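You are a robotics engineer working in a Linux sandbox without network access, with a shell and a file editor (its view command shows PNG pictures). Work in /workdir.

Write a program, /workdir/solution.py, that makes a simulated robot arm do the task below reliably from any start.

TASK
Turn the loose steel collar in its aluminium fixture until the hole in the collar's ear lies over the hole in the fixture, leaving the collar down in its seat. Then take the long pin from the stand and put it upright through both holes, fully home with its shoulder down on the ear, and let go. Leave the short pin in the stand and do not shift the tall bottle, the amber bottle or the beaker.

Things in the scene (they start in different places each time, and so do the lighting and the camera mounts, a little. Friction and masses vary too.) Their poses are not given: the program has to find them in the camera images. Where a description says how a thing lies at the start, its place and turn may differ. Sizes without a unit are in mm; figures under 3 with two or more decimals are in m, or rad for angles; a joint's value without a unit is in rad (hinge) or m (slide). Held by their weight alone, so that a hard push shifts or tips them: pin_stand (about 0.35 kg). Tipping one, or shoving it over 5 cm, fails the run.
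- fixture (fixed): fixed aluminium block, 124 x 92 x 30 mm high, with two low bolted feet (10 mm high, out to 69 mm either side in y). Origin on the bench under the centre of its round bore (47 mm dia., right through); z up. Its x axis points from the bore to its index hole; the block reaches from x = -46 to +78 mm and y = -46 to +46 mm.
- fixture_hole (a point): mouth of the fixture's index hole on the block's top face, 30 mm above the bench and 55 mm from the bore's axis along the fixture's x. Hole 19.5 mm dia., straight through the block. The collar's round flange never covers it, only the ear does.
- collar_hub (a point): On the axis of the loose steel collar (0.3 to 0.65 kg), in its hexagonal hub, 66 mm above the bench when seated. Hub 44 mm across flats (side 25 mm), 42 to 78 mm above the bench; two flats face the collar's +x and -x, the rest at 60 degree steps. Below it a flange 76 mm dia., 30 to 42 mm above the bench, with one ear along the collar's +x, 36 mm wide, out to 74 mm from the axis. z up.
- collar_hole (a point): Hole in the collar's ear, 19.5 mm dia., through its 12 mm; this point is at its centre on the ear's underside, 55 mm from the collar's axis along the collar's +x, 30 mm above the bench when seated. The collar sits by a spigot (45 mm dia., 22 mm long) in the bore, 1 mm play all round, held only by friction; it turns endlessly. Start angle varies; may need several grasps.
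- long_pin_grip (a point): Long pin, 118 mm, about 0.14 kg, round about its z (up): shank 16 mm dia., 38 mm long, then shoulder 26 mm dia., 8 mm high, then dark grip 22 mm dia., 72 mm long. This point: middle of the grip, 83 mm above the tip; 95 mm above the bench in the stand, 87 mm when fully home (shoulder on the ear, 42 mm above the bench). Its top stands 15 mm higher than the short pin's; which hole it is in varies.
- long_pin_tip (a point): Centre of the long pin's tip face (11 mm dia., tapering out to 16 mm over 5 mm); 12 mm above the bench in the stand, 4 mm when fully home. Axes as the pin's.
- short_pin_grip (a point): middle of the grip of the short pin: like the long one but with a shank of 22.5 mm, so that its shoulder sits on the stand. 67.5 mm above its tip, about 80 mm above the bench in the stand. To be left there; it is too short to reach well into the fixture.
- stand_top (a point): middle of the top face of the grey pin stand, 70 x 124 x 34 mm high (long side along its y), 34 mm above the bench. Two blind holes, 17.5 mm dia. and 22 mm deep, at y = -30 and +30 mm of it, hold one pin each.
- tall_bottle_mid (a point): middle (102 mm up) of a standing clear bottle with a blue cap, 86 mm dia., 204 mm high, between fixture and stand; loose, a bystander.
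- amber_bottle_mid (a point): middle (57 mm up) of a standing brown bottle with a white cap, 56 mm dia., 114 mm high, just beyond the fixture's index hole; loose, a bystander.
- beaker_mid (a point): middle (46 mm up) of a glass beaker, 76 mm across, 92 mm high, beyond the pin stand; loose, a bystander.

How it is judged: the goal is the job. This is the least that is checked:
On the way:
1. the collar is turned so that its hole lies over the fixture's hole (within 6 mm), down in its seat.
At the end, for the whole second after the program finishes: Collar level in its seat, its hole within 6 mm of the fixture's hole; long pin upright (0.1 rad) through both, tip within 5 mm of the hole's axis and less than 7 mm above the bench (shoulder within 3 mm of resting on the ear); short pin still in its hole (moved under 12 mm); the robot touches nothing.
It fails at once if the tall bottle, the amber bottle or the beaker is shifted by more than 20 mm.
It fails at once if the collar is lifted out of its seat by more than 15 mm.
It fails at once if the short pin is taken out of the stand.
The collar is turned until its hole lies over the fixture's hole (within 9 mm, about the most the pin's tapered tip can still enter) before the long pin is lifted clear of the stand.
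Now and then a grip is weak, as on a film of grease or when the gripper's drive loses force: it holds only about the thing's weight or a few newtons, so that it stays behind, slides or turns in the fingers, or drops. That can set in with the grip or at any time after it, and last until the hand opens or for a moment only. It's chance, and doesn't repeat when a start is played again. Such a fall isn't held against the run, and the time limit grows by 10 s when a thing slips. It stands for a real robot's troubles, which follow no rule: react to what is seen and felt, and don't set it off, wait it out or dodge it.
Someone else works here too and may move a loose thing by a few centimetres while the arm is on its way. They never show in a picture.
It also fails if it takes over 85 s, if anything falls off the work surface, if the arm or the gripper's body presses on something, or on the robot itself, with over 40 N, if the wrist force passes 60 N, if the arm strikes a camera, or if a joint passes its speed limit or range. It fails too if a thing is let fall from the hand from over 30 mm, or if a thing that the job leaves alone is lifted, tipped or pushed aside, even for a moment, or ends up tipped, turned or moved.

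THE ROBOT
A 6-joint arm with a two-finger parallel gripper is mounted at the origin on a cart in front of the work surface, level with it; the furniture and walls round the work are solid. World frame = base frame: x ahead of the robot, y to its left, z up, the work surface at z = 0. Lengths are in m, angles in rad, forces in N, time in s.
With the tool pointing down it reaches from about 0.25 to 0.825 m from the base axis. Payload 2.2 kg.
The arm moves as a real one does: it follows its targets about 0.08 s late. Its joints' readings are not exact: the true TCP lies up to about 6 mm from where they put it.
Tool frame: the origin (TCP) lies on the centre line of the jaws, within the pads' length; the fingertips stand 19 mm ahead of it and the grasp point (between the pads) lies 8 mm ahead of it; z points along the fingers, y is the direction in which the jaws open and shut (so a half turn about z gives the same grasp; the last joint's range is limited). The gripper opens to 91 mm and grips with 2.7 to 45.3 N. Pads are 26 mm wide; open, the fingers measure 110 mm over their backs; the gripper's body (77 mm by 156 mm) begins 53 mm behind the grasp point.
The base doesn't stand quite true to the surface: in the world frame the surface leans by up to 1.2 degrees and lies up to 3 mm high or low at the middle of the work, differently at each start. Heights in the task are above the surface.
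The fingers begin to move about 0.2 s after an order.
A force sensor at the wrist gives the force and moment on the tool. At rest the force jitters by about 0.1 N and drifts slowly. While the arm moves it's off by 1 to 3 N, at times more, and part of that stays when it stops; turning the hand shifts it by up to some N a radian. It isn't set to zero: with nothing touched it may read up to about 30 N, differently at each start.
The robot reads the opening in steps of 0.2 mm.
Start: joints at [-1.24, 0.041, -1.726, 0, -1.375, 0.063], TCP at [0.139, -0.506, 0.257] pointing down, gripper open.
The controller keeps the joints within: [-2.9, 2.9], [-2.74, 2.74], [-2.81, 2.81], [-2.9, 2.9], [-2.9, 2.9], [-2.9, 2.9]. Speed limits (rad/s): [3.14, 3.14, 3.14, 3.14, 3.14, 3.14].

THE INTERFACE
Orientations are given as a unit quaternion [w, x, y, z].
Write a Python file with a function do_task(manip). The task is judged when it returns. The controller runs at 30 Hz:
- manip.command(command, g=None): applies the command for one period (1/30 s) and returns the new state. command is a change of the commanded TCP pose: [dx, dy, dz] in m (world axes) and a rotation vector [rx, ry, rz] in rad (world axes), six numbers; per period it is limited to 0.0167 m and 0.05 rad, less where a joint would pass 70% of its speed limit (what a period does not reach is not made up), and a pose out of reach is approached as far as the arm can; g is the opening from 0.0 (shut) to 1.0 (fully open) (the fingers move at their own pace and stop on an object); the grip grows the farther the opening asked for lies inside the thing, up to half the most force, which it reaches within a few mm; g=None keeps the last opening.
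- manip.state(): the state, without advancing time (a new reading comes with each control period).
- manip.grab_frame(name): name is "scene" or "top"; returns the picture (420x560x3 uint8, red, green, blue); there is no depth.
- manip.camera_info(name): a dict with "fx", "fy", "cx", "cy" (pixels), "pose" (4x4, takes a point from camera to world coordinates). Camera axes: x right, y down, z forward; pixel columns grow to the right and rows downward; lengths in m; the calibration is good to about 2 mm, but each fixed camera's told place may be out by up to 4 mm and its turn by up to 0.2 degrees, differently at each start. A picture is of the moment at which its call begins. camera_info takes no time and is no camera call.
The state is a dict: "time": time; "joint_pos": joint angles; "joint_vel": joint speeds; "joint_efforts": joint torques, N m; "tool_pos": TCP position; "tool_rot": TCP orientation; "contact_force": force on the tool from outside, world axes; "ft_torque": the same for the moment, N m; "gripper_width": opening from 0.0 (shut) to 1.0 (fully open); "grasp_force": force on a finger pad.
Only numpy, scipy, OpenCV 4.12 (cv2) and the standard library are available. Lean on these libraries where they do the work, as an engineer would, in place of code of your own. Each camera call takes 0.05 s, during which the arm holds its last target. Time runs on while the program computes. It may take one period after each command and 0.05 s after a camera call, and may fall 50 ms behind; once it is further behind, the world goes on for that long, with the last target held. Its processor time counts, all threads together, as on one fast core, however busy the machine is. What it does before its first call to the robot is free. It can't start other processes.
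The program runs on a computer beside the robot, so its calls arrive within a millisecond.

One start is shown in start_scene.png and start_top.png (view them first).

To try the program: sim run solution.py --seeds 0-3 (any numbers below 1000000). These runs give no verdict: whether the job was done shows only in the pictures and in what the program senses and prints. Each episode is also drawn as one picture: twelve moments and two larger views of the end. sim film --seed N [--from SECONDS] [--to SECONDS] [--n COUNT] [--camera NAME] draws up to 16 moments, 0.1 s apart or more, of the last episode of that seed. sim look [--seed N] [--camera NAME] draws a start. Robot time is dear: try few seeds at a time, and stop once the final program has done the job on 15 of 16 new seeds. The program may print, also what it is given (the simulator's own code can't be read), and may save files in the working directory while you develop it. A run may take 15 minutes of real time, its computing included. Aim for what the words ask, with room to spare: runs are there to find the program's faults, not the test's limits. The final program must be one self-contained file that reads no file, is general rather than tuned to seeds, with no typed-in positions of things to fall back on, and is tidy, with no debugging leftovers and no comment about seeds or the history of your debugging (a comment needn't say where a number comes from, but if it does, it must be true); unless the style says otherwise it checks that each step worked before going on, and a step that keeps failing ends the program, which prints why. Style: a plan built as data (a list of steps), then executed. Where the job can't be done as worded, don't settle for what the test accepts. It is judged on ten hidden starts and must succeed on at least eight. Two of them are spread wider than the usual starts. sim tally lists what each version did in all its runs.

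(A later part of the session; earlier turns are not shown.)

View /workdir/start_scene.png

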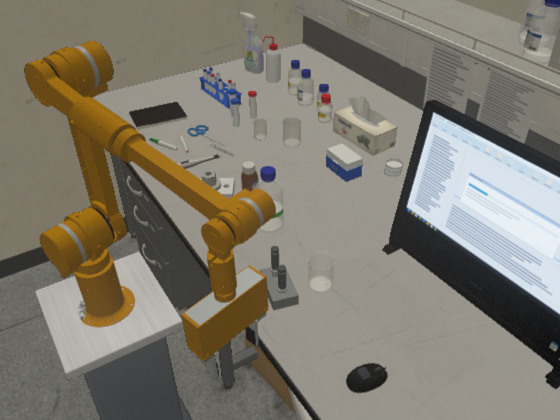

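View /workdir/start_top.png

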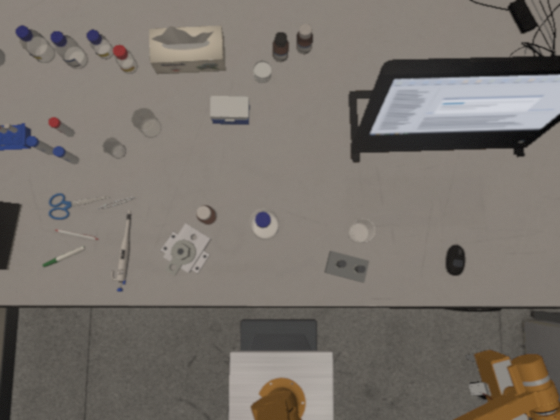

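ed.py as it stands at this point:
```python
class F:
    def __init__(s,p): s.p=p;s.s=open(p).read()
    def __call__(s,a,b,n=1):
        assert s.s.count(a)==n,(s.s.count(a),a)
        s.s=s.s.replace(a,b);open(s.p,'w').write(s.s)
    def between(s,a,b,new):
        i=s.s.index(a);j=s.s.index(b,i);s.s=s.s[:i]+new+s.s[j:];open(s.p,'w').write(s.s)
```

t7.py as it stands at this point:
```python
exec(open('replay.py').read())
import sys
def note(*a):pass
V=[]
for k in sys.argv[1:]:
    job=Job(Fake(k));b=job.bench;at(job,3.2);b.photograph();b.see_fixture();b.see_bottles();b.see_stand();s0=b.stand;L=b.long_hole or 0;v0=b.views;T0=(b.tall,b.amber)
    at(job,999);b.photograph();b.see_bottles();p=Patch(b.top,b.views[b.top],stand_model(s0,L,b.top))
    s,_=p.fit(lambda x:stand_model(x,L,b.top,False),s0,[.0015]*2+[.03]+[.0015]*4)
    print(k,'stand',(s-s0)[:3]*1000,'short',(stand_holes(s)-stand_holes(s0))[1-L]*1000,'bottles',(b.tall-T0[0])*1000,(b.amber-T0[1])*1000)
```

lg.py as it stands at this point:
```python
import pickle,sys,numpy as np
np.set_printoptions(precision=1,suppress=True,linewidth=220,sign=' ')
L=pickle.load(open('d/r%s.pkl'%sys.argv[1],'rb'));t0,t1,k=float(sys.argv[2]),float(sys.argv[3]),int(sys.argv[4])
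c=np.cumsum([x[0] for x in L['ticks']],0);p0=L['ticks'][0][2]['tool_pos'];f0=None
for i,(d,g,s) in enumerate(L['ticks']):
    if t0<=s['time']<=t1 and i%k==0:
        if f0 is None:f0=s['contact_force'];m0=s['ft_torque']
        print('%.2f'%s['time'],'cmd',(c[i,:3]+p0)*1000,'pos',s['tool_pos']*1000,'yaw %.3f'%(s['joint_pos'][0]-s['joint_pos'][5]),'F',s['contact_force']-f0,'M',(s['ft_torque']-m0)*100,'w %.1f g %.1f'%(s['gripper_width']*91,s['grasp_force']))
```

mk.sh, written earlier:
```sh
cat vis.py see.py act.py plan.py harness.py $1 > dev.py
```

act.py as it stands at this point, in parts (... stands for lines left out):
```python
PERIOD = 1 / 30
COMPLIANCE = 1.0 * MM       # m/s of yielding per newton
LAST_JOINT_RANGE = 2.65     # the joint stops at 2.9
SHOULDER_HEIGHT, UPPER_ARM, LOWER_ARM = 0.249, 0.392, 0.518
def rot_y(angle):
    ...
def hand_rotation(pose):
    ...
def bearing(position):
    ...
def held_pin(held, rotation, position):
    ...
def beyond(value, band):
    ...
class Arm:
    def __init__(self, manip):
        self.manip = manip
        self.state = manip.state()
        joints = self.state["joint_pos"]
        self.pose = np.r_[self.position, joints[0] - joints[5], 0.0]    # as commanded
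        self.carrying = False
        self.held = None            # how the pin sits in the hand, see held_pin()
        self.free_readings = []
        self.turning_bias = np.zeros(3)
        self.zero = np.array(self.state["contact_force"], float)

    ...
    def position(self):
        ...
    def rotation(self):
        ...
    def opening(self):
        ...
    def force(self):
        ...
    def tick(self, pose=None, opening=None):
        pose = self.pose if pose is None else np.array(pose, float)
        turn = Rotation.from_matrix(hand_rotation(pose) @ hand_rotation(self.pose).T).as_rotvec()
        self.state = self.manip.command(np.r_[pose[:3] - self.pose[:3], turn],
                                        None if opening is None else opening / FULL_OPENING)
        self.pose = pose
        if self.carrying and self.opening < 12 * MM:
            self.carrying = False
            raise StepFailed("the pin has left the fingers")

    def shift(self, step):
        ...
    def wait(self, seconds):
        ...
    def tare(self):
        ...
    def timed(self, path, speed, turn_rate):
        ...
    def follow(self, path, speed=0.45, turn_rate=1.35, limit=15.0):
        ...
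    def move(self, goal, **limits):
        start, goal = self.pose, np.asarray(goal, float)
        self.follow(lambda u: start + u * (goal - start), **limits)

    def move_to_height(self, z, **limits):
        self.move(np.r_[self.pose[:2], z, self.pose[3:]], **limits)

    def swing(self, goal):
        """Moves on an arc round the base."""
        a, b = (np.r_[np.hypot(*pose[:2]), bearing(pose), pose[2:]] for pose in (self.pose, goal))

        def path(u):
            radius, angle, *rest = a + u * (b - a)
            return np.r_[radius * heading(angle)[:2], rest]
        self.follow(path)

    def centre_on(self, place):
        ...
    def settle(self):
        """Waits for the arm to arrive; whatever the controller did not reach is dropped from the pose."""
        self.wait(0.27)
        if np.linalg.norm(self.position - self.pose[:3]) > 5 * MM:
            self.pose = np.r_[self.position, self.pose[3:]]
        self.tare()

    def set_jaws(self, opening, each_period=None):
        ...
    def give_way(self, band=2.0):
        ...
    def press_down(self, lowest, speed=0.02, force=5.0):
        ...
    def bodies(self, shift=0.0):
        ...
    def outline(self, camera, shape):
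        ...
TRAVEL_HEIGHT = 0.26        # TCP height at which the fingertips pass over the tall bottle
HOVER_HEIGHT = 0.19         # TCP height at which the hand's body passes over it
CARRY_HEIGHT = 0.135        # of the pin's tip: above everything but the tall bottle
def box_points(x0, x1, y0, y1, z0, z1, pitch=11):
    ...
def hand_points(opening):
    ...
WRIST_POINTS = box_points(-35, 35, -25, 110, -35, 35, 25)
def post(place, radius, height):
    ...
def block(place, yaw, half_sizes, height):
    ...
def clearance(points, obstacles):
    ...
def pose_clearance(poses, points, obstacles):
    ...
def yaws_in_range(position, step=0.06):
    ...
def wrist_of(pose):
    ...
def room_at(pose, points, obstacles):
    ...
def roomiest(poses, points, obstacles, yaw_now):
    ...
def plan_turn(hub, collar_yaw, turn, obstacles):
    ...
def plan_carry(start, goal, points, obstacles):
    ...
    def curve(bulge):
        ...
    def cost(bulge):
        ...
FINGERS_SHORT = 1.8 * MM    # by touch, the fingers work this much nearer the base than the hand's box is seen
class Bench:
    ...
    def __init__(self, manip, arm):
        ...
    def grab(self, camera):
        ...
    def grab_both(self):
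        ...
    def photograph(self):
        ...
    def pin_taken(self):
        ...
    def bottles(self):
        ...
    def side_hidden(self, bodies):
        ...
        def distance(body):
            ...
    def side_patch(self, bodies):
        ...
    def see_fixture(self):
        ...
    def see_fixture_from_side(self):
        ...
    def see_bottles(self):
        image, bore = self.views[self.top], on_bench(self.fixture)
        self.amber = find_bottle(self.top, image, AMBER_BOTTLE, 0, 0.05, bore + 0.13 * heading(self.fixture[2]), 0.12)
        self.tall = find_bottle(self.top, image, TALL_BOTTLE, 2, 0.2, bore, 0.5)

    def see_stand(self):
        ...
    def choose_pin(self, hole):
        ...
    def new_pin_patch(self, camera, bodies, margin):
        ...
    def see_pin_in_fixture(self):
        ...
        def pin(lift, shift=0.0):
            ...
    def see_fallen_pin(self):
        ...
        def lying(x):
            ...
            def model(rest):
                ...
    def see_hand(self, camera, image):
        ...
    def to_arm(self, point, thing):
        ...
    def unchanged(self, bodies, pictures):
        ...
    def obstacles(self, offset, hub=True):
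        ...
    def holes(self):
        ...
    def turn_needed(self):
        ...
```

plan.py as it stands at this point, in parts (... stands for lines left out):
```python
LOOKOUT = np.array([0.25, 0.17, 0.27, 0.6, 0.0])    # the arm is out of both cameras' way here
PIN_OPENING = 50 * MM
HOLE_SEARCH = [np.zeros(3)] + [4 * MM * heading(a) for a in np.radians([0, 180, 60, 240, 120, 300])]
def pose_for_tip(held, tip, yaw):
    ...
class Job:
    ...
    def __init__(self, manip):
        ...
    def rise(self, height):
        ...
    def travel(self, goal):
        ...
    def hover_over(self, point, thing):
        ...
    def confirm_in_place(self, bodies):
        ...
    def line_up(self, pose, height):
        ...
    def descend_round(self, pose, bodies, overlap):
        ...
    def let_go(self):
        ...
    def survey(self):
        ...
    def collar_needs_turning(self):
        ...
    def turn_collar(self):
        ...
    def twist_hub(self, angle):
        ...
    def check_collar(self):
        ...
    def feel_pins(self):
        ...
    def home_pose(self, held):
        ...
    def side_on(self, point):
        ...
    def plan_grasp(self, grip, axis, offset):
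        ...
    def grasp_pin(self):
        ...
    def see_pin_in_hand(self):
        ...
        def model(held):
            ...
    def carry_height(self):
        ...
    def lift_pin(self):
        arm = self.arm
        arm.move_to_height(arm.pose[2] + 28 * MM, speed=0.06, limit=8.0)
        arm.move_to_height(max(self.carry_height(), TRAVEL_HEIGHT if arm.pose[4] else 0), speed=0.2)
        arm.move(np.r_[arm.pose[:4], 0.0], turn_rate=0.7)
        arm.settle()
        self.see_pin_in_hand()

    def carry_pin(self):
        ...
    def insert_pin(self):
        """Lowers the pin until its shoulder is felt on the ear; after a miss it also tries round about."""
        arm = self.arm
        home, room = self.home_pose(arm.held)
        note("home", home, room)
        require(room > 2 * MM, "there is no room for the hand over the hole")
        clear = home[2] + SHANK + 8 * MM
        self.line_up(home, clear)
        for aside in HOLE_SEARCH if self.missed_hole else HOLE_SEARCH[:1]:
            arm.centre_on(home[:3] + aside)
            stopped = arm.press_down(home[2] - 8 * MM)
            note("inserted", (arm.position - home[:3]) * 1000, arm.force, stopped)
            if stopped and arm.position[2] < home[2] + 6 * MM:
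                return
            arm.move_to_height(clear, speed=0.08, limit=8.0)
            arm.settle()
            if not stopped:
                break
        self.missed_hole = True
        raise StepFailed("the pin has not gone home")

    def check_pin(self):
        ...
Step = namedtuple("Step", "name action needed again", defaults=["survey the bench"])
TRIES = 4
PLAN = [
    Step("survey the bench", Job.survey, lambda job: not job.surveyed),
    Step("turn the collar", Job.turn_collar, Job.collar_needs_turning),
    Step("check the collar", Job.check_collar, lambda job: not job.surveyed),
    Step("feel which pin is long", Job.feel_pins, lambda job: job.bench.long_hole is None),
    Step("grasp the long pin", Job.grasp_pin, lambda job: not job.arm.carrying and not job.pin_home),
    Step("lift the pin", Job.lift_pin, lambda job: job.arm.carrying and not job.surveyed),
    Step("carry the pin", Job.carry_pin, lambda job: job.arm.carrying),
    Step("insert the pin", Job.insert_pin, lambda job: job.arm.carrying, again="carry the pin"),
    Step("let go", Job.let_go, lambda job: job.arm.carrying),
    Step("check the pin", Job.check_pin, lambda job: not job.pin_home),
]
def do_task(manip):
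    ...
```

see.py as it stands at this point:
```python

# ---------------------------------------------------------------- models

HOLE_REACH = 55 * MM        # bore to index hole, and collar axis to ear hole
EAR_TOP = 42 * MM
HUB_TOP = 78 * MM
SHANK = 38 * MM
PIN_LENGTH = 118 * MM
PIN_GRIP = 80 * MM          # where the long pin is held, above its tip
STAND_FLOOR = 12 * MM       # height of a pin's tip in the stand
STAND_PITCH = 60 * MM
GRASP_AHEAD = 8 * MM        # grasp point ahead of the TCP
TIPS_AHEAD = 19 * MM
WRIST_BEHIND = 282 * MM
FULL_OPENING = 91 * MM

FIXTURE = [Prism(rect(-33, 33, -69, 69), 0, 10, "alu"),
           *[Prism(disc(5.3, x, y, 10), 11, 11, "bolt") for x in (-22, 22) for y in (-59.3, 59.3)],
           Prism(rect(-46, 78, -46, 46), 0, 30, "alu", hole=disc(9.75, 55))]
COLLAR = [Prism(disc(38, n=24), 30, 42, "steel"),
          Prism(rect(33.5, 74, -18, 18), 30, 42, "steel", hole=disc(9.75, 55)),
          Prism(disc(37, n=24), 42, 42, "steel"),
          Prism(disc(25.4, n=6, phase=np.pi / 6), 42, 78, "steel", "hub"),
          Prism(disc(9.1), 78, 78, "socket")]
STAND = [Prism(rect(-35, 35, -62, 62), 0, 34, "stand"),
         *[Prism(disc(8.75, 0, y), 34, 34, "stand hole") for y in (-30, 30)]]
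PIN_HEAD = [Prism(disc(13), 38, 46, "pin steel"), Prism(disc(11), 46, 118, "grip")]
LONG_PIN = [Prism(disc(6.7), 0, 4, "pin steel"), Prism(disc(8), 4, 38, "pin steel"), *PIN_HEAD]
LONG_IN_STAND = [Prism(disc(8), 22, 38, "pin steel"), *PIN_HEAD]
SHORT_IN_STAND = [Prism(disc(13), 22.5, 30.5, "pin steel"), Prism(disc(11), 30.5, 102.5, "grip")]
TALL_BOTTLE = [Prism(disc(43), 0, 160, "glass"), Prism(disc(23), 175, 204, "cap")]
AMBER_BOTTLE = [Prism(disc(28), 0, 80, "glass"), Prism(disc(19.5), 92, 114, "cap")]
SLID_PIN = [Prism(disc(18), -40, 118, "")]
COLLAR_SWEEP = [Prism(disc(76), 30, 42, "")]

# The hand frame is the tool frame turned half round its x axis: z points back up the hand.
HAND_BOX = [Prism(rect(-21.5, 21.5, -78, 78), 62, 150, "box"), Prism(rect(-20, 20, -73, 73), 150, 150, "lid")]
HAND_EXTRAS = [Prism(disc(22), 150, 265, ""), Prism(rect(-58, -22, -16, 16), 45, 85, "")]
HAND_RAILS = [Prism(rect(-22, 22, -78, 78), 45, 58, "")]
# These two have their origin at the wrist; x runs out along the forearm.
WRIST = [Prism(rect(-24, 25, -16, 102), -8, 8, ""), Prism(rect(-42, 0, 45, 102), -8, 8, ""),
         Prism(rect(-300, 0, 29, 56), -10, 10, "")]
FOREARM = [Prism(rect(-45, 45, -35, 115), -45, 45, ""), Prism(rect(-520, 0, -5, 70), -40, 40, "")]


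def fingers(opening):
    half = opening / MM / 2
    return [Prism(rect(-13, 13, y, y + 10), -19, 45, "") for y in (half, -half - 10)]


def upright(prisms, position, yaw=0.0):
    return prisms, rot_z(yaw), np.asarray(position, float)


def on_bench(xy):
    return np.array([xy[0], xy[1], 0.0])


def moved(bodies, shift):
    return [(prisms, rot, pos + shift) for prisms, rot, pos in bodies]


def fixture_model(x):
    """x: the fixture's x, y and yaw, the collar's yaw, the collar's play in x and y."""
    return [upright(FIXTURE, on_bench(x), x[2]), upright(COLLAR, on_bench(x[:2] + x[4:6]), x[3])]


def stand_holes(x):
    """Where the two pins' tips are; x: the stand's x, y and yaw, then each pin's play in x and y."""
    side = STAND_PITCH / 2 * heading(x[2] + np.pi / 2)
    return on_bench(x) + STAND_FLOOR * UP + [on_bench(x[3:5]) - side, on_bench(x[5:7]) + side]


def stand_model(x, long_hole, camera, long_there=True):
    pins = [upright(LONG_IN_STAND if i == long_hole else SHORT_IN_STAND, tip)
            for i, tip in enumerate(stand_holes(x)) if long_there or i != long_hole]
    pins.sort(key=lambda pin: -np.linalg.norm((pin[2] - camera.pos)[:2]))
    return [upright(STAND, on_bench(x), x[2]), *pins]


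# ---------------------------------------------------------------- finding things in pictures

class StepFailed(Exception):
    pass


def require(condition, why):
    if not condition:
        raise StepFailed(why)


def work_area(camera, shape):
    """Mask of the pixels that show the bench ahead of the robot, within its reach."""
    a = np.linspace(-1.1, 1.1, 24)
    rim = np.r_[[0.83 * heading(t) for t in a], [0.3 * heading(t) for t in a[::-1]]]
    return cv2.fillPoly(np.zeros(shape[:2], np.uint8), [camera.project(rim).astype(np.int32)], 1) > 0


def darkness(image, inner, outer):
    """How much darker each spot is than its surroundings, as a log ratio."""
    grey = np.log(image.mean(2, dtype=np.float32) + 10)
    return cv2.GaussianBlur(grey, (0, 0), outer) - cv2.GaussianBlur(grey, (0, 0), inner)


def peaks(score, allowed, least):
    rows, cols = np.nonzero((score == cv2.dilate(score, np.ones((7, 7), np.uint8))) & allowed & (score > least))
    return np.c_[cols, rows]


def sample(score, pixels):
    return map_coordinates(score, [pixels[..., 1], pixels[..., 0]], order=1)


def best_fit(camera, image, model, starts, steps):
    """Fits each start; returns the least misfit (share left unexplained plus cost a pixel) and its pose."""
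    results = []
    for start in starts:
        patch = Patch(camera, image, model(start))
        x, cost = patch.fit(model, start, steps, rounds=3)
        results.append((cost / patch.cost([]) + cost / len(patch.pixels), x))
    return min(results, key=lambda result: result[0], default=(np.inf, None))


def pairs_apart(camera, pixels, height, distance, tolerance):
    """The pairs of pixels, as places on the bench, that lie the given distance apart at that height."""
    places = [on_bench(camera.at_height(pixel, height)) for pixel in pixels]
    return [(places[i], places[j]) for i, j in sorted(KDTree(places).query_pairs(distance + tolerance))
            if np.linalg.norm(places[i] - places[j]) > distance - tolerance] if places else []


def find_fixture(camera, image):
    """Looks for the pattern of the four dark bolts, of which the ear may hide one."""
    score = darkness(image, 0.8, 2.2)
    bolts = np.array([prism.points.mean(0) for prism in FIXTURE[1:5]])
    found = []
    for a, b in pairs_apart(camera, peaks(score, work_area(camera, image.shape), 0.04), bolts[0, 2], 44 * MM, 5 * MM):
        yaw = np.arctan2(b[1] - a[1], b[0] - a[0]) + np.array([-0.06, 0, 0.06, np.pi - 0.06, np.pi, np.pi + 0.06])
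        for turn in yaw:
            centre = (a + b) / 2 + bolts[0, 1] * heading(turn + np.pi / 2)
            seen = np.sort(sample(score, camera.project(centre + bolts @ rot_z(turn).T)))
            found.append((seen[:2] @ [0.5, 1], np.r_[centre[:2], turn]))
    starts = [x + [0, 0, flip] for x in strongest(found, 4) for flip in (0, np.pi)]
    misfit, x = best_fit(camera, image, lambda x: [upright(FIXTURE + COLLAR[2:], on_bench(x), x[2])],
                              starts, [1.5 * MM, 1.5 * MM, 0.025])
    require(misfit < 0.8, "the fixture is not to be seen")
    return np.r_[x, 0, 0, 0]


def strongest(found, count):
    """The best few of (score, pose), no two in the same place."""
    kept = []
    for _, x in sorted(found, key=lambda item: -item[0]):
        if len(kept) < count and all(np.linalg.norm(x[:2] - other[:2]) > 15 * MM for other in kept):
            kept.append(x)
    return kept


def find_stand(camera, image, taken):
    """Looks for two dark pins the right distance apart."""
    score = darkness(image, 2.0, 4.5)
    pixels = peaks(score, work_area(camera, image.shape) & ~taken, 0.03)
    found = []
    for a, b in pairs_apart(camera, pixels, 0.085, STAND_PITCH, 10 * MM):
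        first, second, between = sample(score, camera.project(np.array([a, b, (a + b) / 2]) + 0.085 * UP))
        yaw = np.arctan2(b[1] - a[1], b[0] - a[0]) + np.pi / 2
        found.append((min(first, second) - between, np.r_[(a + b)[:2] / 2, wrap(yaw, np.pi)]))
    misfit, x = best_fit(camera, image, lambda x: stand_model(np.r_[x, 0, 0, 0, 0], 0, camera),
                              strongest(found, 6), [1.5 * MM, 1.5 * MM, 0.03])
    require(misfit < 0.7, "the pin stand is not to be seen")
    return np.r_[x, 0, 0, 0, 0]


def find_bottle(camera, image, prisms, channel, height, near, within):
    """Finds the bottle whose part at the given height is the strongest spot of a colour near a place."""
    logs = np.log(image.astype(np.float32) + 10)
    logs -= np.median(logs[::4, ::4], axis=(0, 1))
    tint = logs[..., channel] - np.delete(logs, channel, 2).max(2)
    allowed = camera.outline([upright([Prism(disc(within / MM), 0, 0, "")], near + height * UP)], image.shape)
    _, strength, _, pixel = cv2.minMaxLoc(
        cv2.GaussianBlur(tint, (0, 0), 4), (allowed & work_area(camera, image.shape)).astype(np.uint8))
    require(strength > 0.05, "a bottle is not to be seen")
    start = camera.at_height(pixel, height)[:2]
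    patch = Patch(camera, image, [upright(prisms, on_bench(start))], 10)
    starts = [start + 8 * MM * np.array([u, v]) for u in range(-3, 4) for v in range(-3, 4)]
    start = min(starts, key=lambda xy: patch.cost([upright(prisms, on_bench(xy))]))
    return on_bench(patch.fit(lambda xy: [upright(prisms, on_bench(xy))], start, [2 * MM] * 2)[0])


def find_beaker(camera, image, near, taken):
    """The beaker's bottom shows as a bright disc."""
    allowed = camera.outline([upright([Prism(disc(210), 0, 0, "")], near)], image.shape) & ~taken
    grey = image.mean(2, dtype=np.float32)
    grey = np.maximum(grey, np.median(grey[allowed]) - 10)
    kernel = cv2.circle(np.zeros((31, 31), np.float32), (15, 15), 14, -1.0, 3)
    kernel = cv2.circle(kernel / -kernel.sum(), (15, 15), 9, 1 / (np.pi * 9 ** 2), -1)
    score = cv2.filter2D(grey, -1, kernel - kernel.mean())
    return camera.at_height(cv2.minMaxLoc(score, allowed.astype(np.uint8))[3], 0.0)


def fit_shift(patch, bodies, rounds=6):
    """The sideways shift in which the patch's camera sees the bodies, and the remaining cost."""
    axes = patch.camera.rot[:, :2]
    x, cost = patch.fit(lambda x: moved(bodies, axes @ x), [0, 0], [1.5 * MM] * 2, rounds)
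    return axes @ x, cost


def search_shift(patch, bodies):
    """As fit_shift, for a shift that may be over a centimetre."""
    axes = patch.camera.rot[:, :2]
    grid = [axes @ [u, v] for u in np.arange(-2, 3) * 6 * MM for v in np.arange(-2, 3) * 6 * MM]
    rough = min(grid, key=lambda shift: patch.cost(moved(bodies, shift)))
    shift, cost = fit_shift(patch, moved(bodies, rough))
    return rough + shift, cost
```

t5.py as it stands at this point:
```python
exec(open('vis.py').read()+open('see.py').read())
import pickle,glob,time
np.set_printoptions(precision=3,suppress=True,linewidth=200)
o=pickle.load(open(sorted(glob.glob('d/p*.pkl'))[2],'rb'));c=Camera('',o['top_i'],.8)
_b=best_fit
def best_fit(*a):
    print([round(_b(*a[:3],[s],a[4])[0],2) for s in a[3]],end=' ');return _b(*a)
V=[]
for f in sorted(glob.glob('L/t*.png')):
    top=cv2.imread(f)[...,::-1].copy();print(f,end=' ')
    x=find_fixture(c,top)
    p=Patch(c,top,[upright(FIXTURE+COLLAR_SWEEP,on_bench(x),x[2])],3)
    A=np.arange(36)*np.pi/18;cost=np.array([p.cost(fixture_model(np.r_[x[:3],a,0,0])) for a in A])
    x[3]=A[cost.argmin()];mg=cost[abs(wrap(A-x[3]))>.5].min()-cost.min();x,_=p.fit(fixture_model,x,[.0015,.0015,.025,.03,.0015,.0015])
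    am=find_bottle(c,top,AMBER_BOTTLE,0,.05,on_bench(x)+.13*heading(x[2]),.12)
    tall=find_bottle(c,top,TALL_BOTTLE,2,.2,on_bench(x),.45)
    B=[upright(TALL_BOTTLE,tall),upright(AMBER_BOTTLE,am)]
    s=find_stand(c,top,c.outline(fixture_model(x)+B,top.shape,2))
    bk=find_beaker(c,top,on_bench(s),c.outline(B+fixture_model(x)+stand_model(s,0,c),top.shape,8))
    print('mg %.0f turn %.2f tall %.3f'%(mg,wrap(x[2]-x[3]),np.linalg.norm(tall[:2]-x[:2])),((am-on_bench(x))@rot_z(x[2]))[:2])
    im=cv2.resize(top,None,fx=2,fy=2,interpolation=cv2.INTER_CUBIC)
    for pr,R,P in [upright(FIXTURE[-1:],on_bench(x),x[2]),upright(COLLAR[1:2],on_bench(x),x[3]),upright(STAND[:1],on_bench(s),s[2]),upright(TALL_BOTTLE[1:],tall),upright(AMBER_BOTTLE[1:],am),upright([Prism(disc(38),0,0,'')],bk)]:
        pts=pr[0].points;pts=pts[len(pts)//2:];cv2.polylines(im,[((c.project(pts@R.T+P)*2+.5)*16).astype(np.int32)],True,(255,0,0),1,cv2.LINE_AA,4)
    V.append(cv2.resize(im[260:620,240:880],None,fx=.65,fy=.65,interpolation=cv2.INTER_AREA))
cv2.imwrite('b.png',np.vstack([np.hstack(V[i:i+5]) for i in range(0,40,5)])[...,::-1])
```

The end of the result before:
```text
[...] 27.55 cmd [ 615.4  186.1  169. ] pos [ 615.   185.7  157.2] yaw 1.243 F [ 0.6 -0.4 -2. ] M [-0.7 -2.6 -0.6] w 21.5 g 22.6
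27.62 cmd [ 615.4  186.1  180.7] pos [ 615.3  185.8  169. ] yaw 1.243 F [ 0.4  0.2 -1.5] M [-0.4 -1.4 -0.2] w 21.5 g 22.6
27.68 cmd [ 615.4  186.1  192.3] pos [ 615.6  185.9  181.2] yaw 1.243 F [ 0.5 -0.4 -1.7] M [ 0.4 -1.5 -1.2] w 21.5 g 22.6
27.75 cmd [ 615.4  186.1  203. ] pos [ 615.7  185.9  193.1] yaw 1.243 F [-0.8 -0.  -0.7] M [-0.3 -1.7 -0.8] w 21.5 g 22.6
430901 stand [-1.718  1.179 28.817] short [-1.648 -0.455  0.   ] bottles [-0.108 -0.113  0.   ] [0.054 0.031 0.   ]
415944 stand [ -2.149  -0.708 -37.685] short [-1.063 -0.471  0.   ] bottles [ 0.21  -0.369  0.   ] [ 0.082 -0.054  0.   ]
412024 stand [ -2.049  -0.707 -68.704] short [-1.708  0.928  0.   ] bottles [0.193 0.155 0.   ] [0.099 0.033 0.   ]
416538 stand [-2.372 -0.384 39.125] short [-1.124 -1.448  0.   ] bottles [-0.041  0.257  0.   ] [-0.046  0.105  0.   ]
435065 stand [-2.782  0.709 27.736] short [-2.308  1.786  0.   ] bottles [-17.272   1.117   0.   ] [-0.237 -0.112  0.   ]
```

```bash
cd /workdir; python3 - <<'E'
from ed import F
a=F('act.py');p=F('plan.py');s=F('see.py')
a.between("    def tick(","        if self.carrying and",'''    def tick(self, pose=None, opening=None, trim=(0, 0, 0)):
        """Commands a pose for one period; trim is a further turn about the wrist, for this period only."""
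        pose = self.pose if pose is None else np.array(pose, float)
        hand = hand_rotation(pose)
        rotation = Rotation.from_rotvec(trim).as_matrix() @ hand
        position = pose[:3] + WRIST_BEHIND * (hand - rotation)[:, 2]
        turn = Rotation.from_matrix(rotation @ self.sent[0].T).as_rotvec()
        self.state = self.manip.command(np.r_[position - self.sent[1], turn],
                                        None if opening is None else opening / FULL_OPENING)
        self.pose, self.sent = pose, (rotation, position)
''')
a("        self.carrying = False\n        self.held","        self.sent = hand_rotation(self.pose), self.position\n        self.carrying = False\n        self.held")
a("            self.pose = np.r_[self.position, self.pose[3:]]\n","            self.pose = np.r_[self.position, self.pose[3:]]\n            self.sent = self.sent[0], self.position\n")
a("    def swing(",'''    def draw_up(self, distance):
        """Lifts slowly and straight. The big joints stick at first, so the wrist is made to wait for them."""
        start, axis = self.pose, self.rotation[:, 2]
        limit = np.linalg.norm(self.force) + 8.0
        for pose in self.timed(lambda u: start + [0, 0, u * distance, 0, 0], 0.035, 1.0):
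            self.tick(pose, trim=1.5 * np.cross(self.rotation[:, 2], axis))
            require(np.linalg.norm(self.force) < limit, "the pin is stuck")

    def swing(''')
p("arm.move_to_height(arm.pose[2] + 28 * MM, speed=0.06, limit=8.0)","arm.draw_up(28 * MM)")
p("            arm.move_to_height(clear, speed=0.08, limit=8.0)\n","            arm.draw_up(clear - arm.pose[2])\n")
s.between("def find_bottle","def find_beaker",'''def find_colour(camera, image, channel, near, within):
    """The middle, in pixels, of the strongest patch of red (0) or blue (2) near a place."""
    logs = np.log(image.astype(np.float32) + 10)
    logs -= np.median(logs[::4, ::4], axis=(0, 1))
    tint = logs[..., channel] - np.delete(logs, channel, 2).max(2)
    allowed = camera.outline([upright([Prism(disc(within / MM), 0, 0, "")], near)], image.shape)
    allowed &= work_area(camera, image.shape)
    _, strength, _, pixel = cv2.minMaxLoc(cv2.GaussianBlur(tint, (0, 0), 4), allowed.astype(np.uint8))
    require(strength > 0.04, "a bottle is not to be seen")
    close = cv2.circle(np.zeros(tint.shape, np.uint8), pixel, 14, 1, -1) > 0
    return np.argwhere(close & (tint > 0.5 * tint[close].max())).mean(0)[::-1]


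def find_tall_bottle(camera, image, near):
    return on_bench(camera.at_height(find_colour(camera, image, 2, near + 0.2 * UP, 0.5), 0.194))


def find_amber_bottle(camera, image, near):
    def model(xy):
        return [upright(AMBER_BOTTLE, on_bench(xy))]
    rough = camera.at_height(find_colour(camera, image, 0, near + 0.05 * UP, 0.12), 0.05)[:2]
    patch = Patch(camera, image, model(rough), 10)
    starts = [rough + 8 * MM * np.array(step) for step in product(range(-3, 4), repeat=2)]
    return on_bench(patch.fit(model, min(starts, key=lambda xy: patch.cost(model(xy))), [2 * MM] * 2)[0])


''')
a("find_bottle(self.top, image, AMBER_BOTTLE, 0, 0.05, bore + 0.13 * heading(self.fixture[2]), 0.12)","find_amber_bottle(self.top, image, bore + 0.13 * heading(self.fixture[2]))")
a("find_bottle(self.top, image, TALL_BOTTLE, 2, 0.2, bore, 0.5)","find_tall_bottle(self.top, image, bore)")
t=F('t5.py')
t("find_bottle(c,top,AMBER_BOTTLE,0,.05,on_bench(x)+.13*heading(x[2]),.12)","find_amber_bottle(c,top,on_bench(x)+.13*heading(x[2]))")
t("find_bottle(c,top,TALL_BOTTLE,2,.2,on_bench(x),.45)","find_tall_bottle(c,top,on_bench(x))")
E
export OMP_NUM_THREADS=1; python3 t5.py | sed 's/.* mg/mg/' | paste - - ; python3 t7.py 430901 435065
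cat > hook_drop.py <<'E'
_cp=Job.carry_pin
DROPPED=[]
def _carry(job):
    if DROPPED: return _cp(job)
    DROPPED.append(1);arm=job.arm;tick=arm.tick;n=[0]
    def t(pose=None,opening=None,**k):
        n[0]+=1
        tick(pose,{DROP_AT:.035,DROP_AT+5:0.0}.get(n[0],opening),**k)
    arm.tick=t
    try:_cp(job)
    finally: del arm.tick
PLAN[6]=PLAN[6]._replace(action=_carry)
DROP_AT=12
E
sh mk.sh hook_drop.py; sim run dev.py --seeds 12 | grep -v drawn
```

View /workdir/b.png

```text
mg 120 turn 2.50 tall 0.150 [0.136 0.008]	mg 66 turn -2.98 tall 0.144 [0.134 0.006]
mg 294 turn 1.71 tall 0.324 [0.132 0.006]	mg 95 turn -2.82 tall 0.311 [ 0.137 -0.008]
mg 289 turn 1.83 tall 0.233 [0.137 0.01 ]	mg 154 turn -1.61 tall 0.188 [ 0.136 -0.002]
mg 130 turn 0.76 tall 0.258 [ 0.136 -0.008]	mg 89 turn -0.81 tall 0.327 [0.136 0.005]
mg 146 turn -2.69 tall 0.230 [ 0.144 -0.   ]	mg 197 turn 1.84 tall 0.130 [0.146 0.005]
mg 179 turn -0.94 tall 0.252 [ 0.144 -0.002]	mg 219 turn -1.00 tall 0.166 [0.14  0.007]
mg 86 turn 0.80 tall 0.229 [ 0.142 -0.004]	mg 144 turn -2.05 tall 0.233 [ 0.144 -0.002]
mg 86 turn 2.86 tall 0.258 [ 0.136 -0.007]	mg 193 turn -2.93 tall 0.357 [0.136 0.005]
mg 234 turn 0.85 tall 0.310 [ 0.147 -0.007]	mg 52 turn -0.59 tall 0.199 [ 0.142 -0.006]
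mg 133 turn 2.23 tall 0.166 [0.136 0.004]	mg 195 turn -1.61 tall 0.157 [0.132 0.011]
mg 135 turn -2.35 tall 0.161 [0.136 0.011]	mg 245 turn 0.89 tall 0.257 [0.14  0.003]
mg 138 turn 2.45 tall 0.158 [ 0.147 -0.004]	mg 121 turn 1.50 tall 0.150 [ 0.142 -0.005]
mg 271 turn 0.68 tall 0.158 [ 0.137 -0.005]	mg 91 turn -1.73 tall 0.192 [0.135 0.001]
mg 74 turn -1.12 tall 0.301 [ 0.15  -0.002]	mg 81 turn 0.86 tall 0.215 [0.135 0.011]
mg 257 turn 1.52 tall 0.224 [ 0.142 -0.001]	mg 107 turn -0.84 tall 0.197 [0.138 0.004]
mg 56 turn 2.15 tall 0.152 [ 0.143 -0.005]	mg 138 turn 2.01 tall 0.176 [0.141 0.008]
mg 203 turn -1.64 tall 0.185 [0.145 0.003]	mg 47 turn -1.68 tall 0.172 [0.139 0.   ]
mg 203 turn -0.80 tall 0.181 [ 0.134 -0.004]	mg 288 turn -1.15 tall 0.214 [0.141 0.004]
mg 167 turn -1.28 tall 0.192 [0.137 0.002]	mg 100 turn 1.67 tall 0.192 [ 0.143 -0.007]
mg 169 turn -1.61 tall 0.225 [ 0.135 -0.014]	mg 241 turn -1.28 tall 0.173 [0.144 0.003]
430901 stand [-1.718  1.179 28.817] short [-1.648 -0.455  0.   ] bottles [-0.241 -0.238  0.   ] [0.011 0.001 0.   ]
435065 stand [-2.782  0.709 27.736] short [-2.308  1.786  0.   ] bottles [-0.692 -0.427  0.   ] [-0.175 -0.027  0.   ]
seed 12: stopped at 85.00 s: out of time (85.0 s, 2.48 s of it while the program computed)
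  peaks (forces smoothed over 0.04 s; joint_speed as a share of its limit): {'wrist_N': 10.71, 'joint_speed': 0.42}
  printed:
    3.9 fixture [ 0.568 -0.282  5.897  7.046 -0.     0.   ] turn -1.154 stand [ 0.407  0.31  -0.416 -0.001 -0.001 -0.001 -0.001] None
    7.9 offset fixture [ 6.096 -3.951  3.343]
    7.9 grasp [ 0.574 -0.286  0.077 -0.808  0.   ] -1.154 -1.154
    12.3 hub width 43.694 [ 0.034 -0.226 -0.28 ] 22.633
    14.1 turned [ 0.366 -0.367  1.946] 43.694
    19.4 fixture [ 0.568 -0.282  5.897  5.887  0.     0.   ] turn 0.005 stand [ 0.407  0.31  -0.414 -0.001 -0.001 -0.001 -0.001] None
    21.6 offset stand [4.148 0.948 0.   ]
    25.5 changed scene 25 1127
    28.1 felt [147.547 131.655] 149.0
    29.9 offset pin [4.232 0.862 0.   ]
    29.9 pin grasp [0.398 0.283 0.1   0.788 0.   ] [ 0.    -0.008  0.   ]
    33.8 pin width 21.327 [ 0.439 -0.04  -0.286] 22.635 [-0.526 -0.333 -0.13 ]
    36.2 held [ 0.352 -8.171 -4.379] 58.498 335.642 329 22.633
    37.3 s, carry the pin: the pin has left the fingers
    38.9 in fixture? 0.999 9.205 [-0.593  3.074 -0.108]
    38.9 fallen [(0.2, array([0.404, 0.091, 1.647])), (0.31, array([0.404, 0.099, 1.644])), (0.21, array([ 0.404,  0.097, -1.493])), (0.22, array([ 0.404,  0.096, -1.493]))]
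    38.9 rest [-0.03  -0.009] 277.191 557.338 769.794
    38.9 fixture [ 0.568 -0.282  5.897  5.886  0.     0.   ] turn 0.006 stand [ 0.407  0.31  -0.414 -0.001 -0.001 -0.001 -0.001] 0
    40.9 offset pin [ 5.869 -1.499  6.106]
    40.9 options [(np.float64(0.003), np.float64(0.79)), (np.float64(0.003), np.float64(-0.79)), (np.float64(0.001), np.float64(0.61)), (np.float64(0.001), np.float64(-0.61)), (np.float64(0.006), np.float64(0.96)), (np.float64(-0.002), np.float64(0.44)), (np.float64(-0.002), np.float64(-0.44)), (np.float64(-0.004), np.float64(0.26)), (np.float64(-0.004), np.float64(-0.26))]
    40.9 pin grasp [0.41  0.096 0.023 1.647 0.96 ] [ 0.007 -0.013  0.641]
    49.1 pin width 21.327 [ 0.202 -0.014  0.372] 22.4 [ 0.593 -0.202  0.51 ]
    54.4 held [ 12.915 -13.048 656.156] 131.716 217.754 967 22.384
    57.7 held [ 10.358 -10.186 584.029] 851.396 1061.458 1720 22.384
    57.7 home [ 0.61  -0.305  0.09  -0.167 -0.584] 0.005
    64.3 inserted [ 1.016 -0.685 -4.301] [-1.114  0.468  7.532] True
    70.2 in fixture? 0.77 0.66 [0.568 0.375 0.07 ]
    70.2 fallen [(0.92, array([ 0.627, -0.312,  2.768])), (0.75, array([ 0.613, -0.307,  2.801])), (0.62, array([ 0.624, -0.31 , -0.331])), (0.65, array([ 0.631, -0.313, -0.33 ]))]
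    70.2 fixture [ 0.567 -0.282  5.897  5.885 -0.     0.001] turn 0.001 stand [ 0.406  0.309 -0.419  0.    -0.001 -0.     0.002] 0
    70.2 s, check the pin: the pin is not seen home in the fixture
    72.4 offset pin [ 4.391  1.541 -3.395]
    72.4 pin grasp [0.399 0.282 0.097 0.726 0.   ] [ 0.    -0.008  0.   ]
    76.4 pin width 0.52 [-0.047  0.062 -0.271] 0.0 [-0.598 -0.337 -0.102]
    76.4 s, grasp the long pin: the fingers are not on the pin's grip
    78.9 in fixture? 0.742 0.671 [0.024 0.082 0.002]
    78.9 fallen [(0.91, array([ 0.627, -0.312,  2.788])), (0.75, array([ 0.613, -0.307,  2.802])), (0.61, array([ 0.624, -0.31 , -0.332])), (0.64, array([ 0.631, -0.313, -0.33 ]))]
    78.9 fixture [ 0.567 -0.282  5.897  5.886 -0.     0.001] turn 0.001 stand [ 0.406  0.309 -0.42  -0.    -0.001 -0.001  0.002] 0
    81.1 offset pin [ 4.41   1.504 -3.38 ]
    81.1 pin grasp [0.398 0.282 0.097 0.726 0.   ] [ 0.    -0.008  0.   ]
    weak ticks 5 [12.2]
    end 85.0 log 390832
1 run
```

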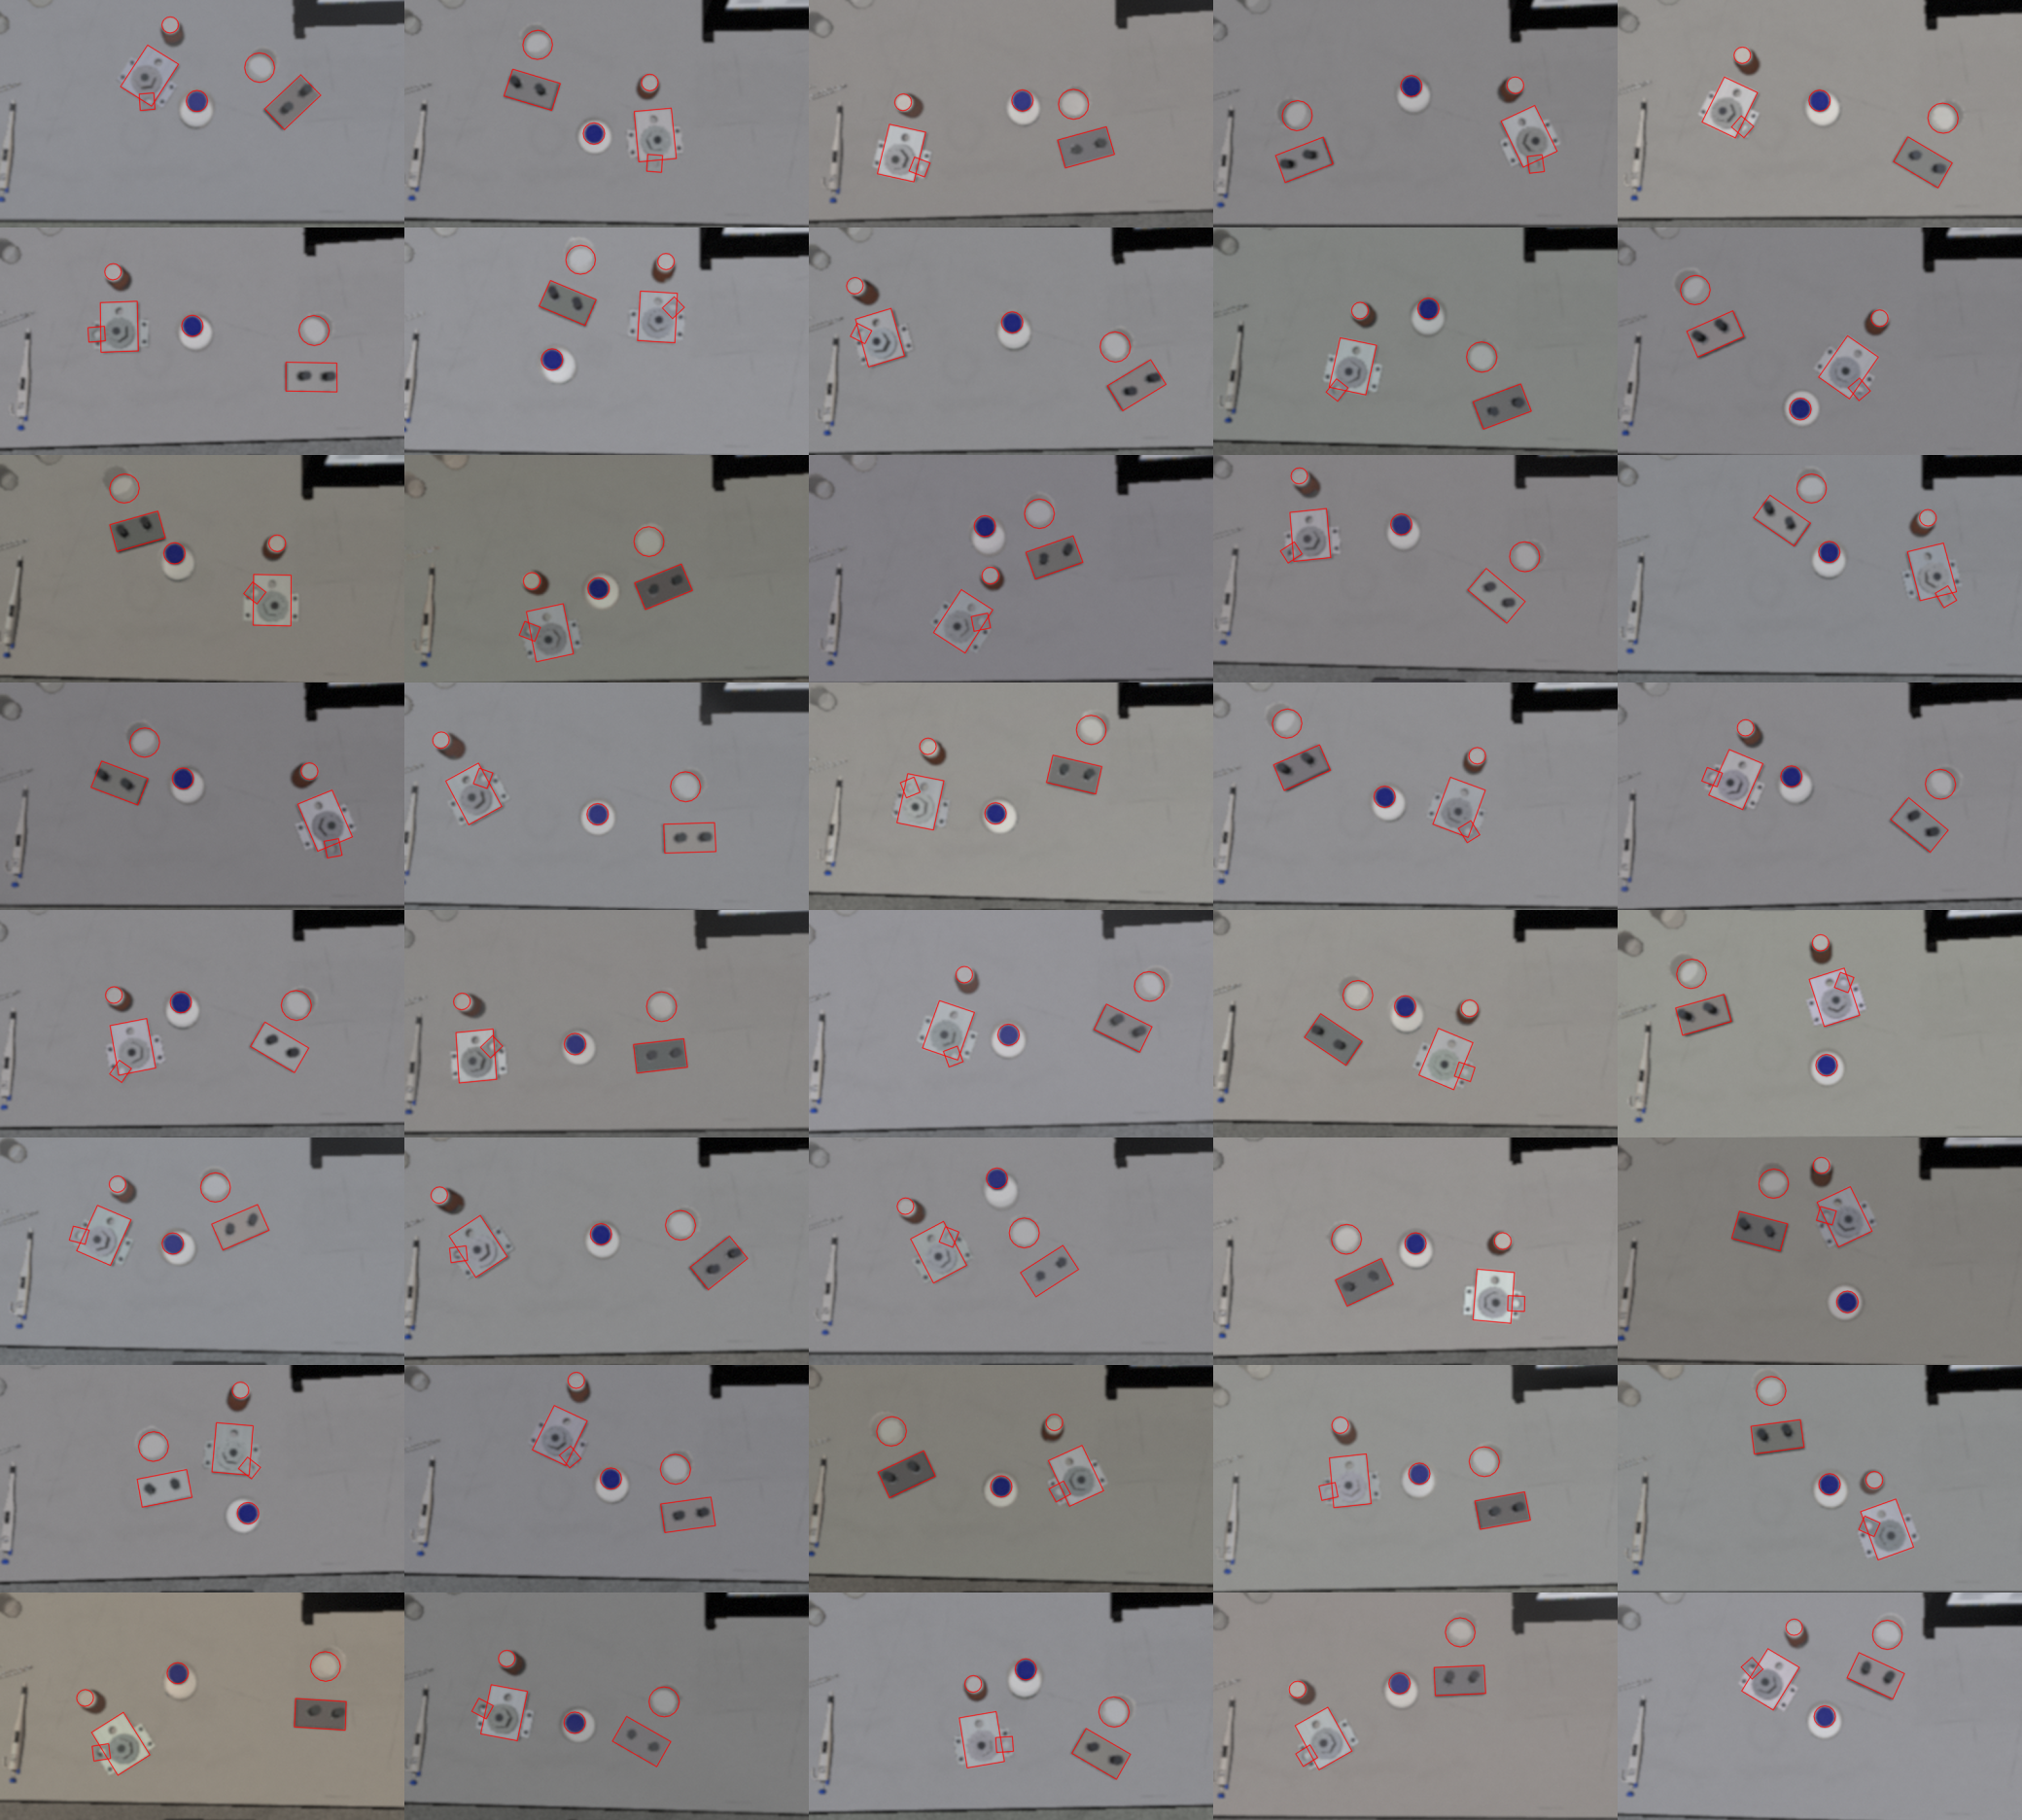

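```bash
cd /workdir; sim film --seed 12 --from 36 --to 70 --n 16; cat > t8.py <<'E'
exec(open('replay.py').read())
job=Job(Fake(390832));b=job.bench;V=[]
for t,p in [(3.2,[.407,.31,.05]),(19,[.61,-.3,.05]),(38.5,[.404,.09,.01]),(54.4,[.41,.096,.24]),(57.7,[.62,-.3,.2]),(70,[.61,-.3,.05])]:
    at(job,t);V.append(np.vstack([crop(b.grab(c),c.project(p),40,4) for c in (b.top,b.side)]))
cv2.imwrite('a.png',np.hstack(V)[...,::-1])
E
python3 t8.py; python3 lg.py 390832 33.6 35.4 2
```

View /workdir/a.png

```text
picture: /workdir/pics/part_0_12.png
33.66 cmd [ 397.5  283.    99.2] pos [ 397.6  282.5   99.9] yaw 0.788 F [ 0.  0.  0.] M [ 0.  0.  0.] w 21.7 g 6.5
33.73 cmd [ 397.5  283.    99.2] pos [ 397.5  282.5   99.9] yaw 0.788 F [-1.4  0.9  0.1] M [ 28.9  31.2   0.5] w 21.3 g 22.6
33.79 cmd [ 397.5  283.    99.2] pos [ 397.5  282.5   99.9] yaw 0.788 F [-1.3  0.9 -0.1] M [ 31.1  32.2   0.6] w 21.3 g 22.6
33.86 cmd [ 397.5  283.    99.5] pos [ 397.5  282.5   99.9] yaw 0.788 F [-1.3  0.8  0.1] M [ 30.9  31.7   0.5] w 21.3 g 22.6
33.92 cmd [ 397.5  283.   100.1] pos [ 397.6  282.5   99.9] yaw 0.788 F [-1.4  0.7  0.1] M [30.7 31.6 -0.2] w 21.3 g 22.6
33.99 cmd [ 397.5  283.   101.2] pos [ 397.6  282.5   99.9] yaw 0.788 F [-1.2  0.9 -0.1] M [ 30.9  31.7   0.2] w 21.3 g 22.6
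34.06 cmd [ 397.5  283.   102.6] pos [ 397.6  282.5   99.9] yaw 0.788 F [-1.2  0.9  0.1] M [31.3 31.  -0.6] w 21.3 g 22.6
34.12 cmd [ 397.5  283.   104.3] pos [ 397.1  282.2  100.2] yaw 0.788 F [-0.7  1.6 -1.8] M [33.1 34.3 -0.6] w 21.3 g 22.6
34.19 cmd [ 398.4  283.7  106.2] pos [ 396.7  281.8  101.4] yaw 0.788 F [-0.4  1.6 -1.8] M [ 45.5  16.1   0.6] w 21.3 g 22.6
34.26 cmd [ 398.1  283.5  108.2] pos [ 396.5  281.7  103. ] yaw 0.788 F [-0.6  1.9 -1.3] M [ 50.7  12.    0.2] w 21.3 g 22.6
34.33 cmd [ 398.1  283.5  110.4] pos [ 395.8  281.2  104.9] yaw 0.788 F [-1.2  1.7 -2. ] M [ 49.9  18.9   1.1] w 21.3 g 22.6
34.39 cmd [ 398.7  283.9  112.7] pos [ 395.9  281.2  107.6] yaw 0.788 F [-1.4  1.1 -1.3] M [ 39.7  32.    0.7] w 21.3 g 22.6
34.46 cmd [ 398.   283.4  114.9] pos [ 396.6  281.8  110.7] yaw 0.788 F [-1.6  1.2 -1.4] M [ 35.4  32.8   0.4] w 21.3 g 22.6
34.52 cmd [ 397.6  283.   117.2] pos [ 396.8  282.   113.9] yaw 0.788 F [-1.9  1.  -1.6] M [ 32.3  33.7   0.2] w 21.3 g 22.6
34.59 cmd [ 397.9  283.3  119.3] pos [ 396.9  282.1  116.8] yaw 0.788 F [-1.6  1.  -1.7] M [ 32.5  34.6   0.4] w 21.3 g 22.6
34.66 cmd [ 397.6  283.   121.3] pos [ 397.4  282.4  119.3] yaw 0.788 F [-1.5  1.3 -1.4] M [ 34.4  33.3   0.8] w 21.3 g 22.6
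34.73 cmd [ 397.4  282.9  123.1] pos [ 397.3  282.4  121.6] yaw 0.788 F [-1.2  0.6 -1.2] M [32.  34.7 -0.8] w 21.3 g 22.6
34.79 cmd [ 397.8  282.9  124.6] pos [ 397.2  282.5  123.5] yaw 0.788 F [-0.9  0.5 -1.9] M [33.6 36.7 -0. ] w 21.3 g 22.6
34.86 cmd [ 397.7  282.7  125.8] pos [ 397.4  282.7  125.1] yaw 0.788 F [-1.3  0.9 -1.9] M [ 34.2  34.    1.4] w 21.3 g 22.6
34.92 cmd [ 397.6  282.6  126.7] pos [ 397.3  282.7  126.4] yaw 0.787 F [-1.7  0.9 -1.3] M [32.8 34.5 -0.1] w 21.3 g 22.6
34.99 cmd [ 397.8  282.8  127.2] pos [ 397.3  282.6  127.4] yaw 0.787 F [-1.5  0.9 -1.2] M [ 33.6  35.4   0.8] w 21.3 g 22.6
35.06 cmd [ 397.5  283.   127.8] pos [ 397.4  282.8  127.9] yaw 0.787 F [-1.6  1.4 -1.6] M [ 34.2  33.2   1. ] w 21.3 g 22.6
35.12 cmd [ 397.5  283.   131.7] pos [ 397.3  282.6  128.6] yaw 0.787 F [-1.1  0.5 -2.7] M [ 33.6  34.3   0.6] w 21.3 g 22.6
35.19 cmd [ 397.5  283.   138.8] pos [ 396.8  282.3  131.6] yaw 0.787 F [-2.2  1.  -3.3] M [ 34.   35.6   1. ] w 21.3 g 22.6
35.26 cmd [ 397.5  283.   148.4] pos [ 396.7  282.2  138.2] yaw 0.787 F [-1.3 -0.9 -3. ] M [ 33.6  34.7   1. ] w 21.3 g 22.6
35.33 cmd [ 397.5  283.   159.7] pos [ 397.   282.4  147.9] yaw 0.787 F [-1.4  0.2 -2. ] M [31.5 34.2 -0.5] w 21.3 g 22.6
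35.39 cmd [ 397.5  283.   172. ] pos [ 397.3  282.6  159.5] yaw 0.787 F [-1.5  0.8 -2. ] M [ 34.7  34.    0.5] w 21.3 g 22.6
```

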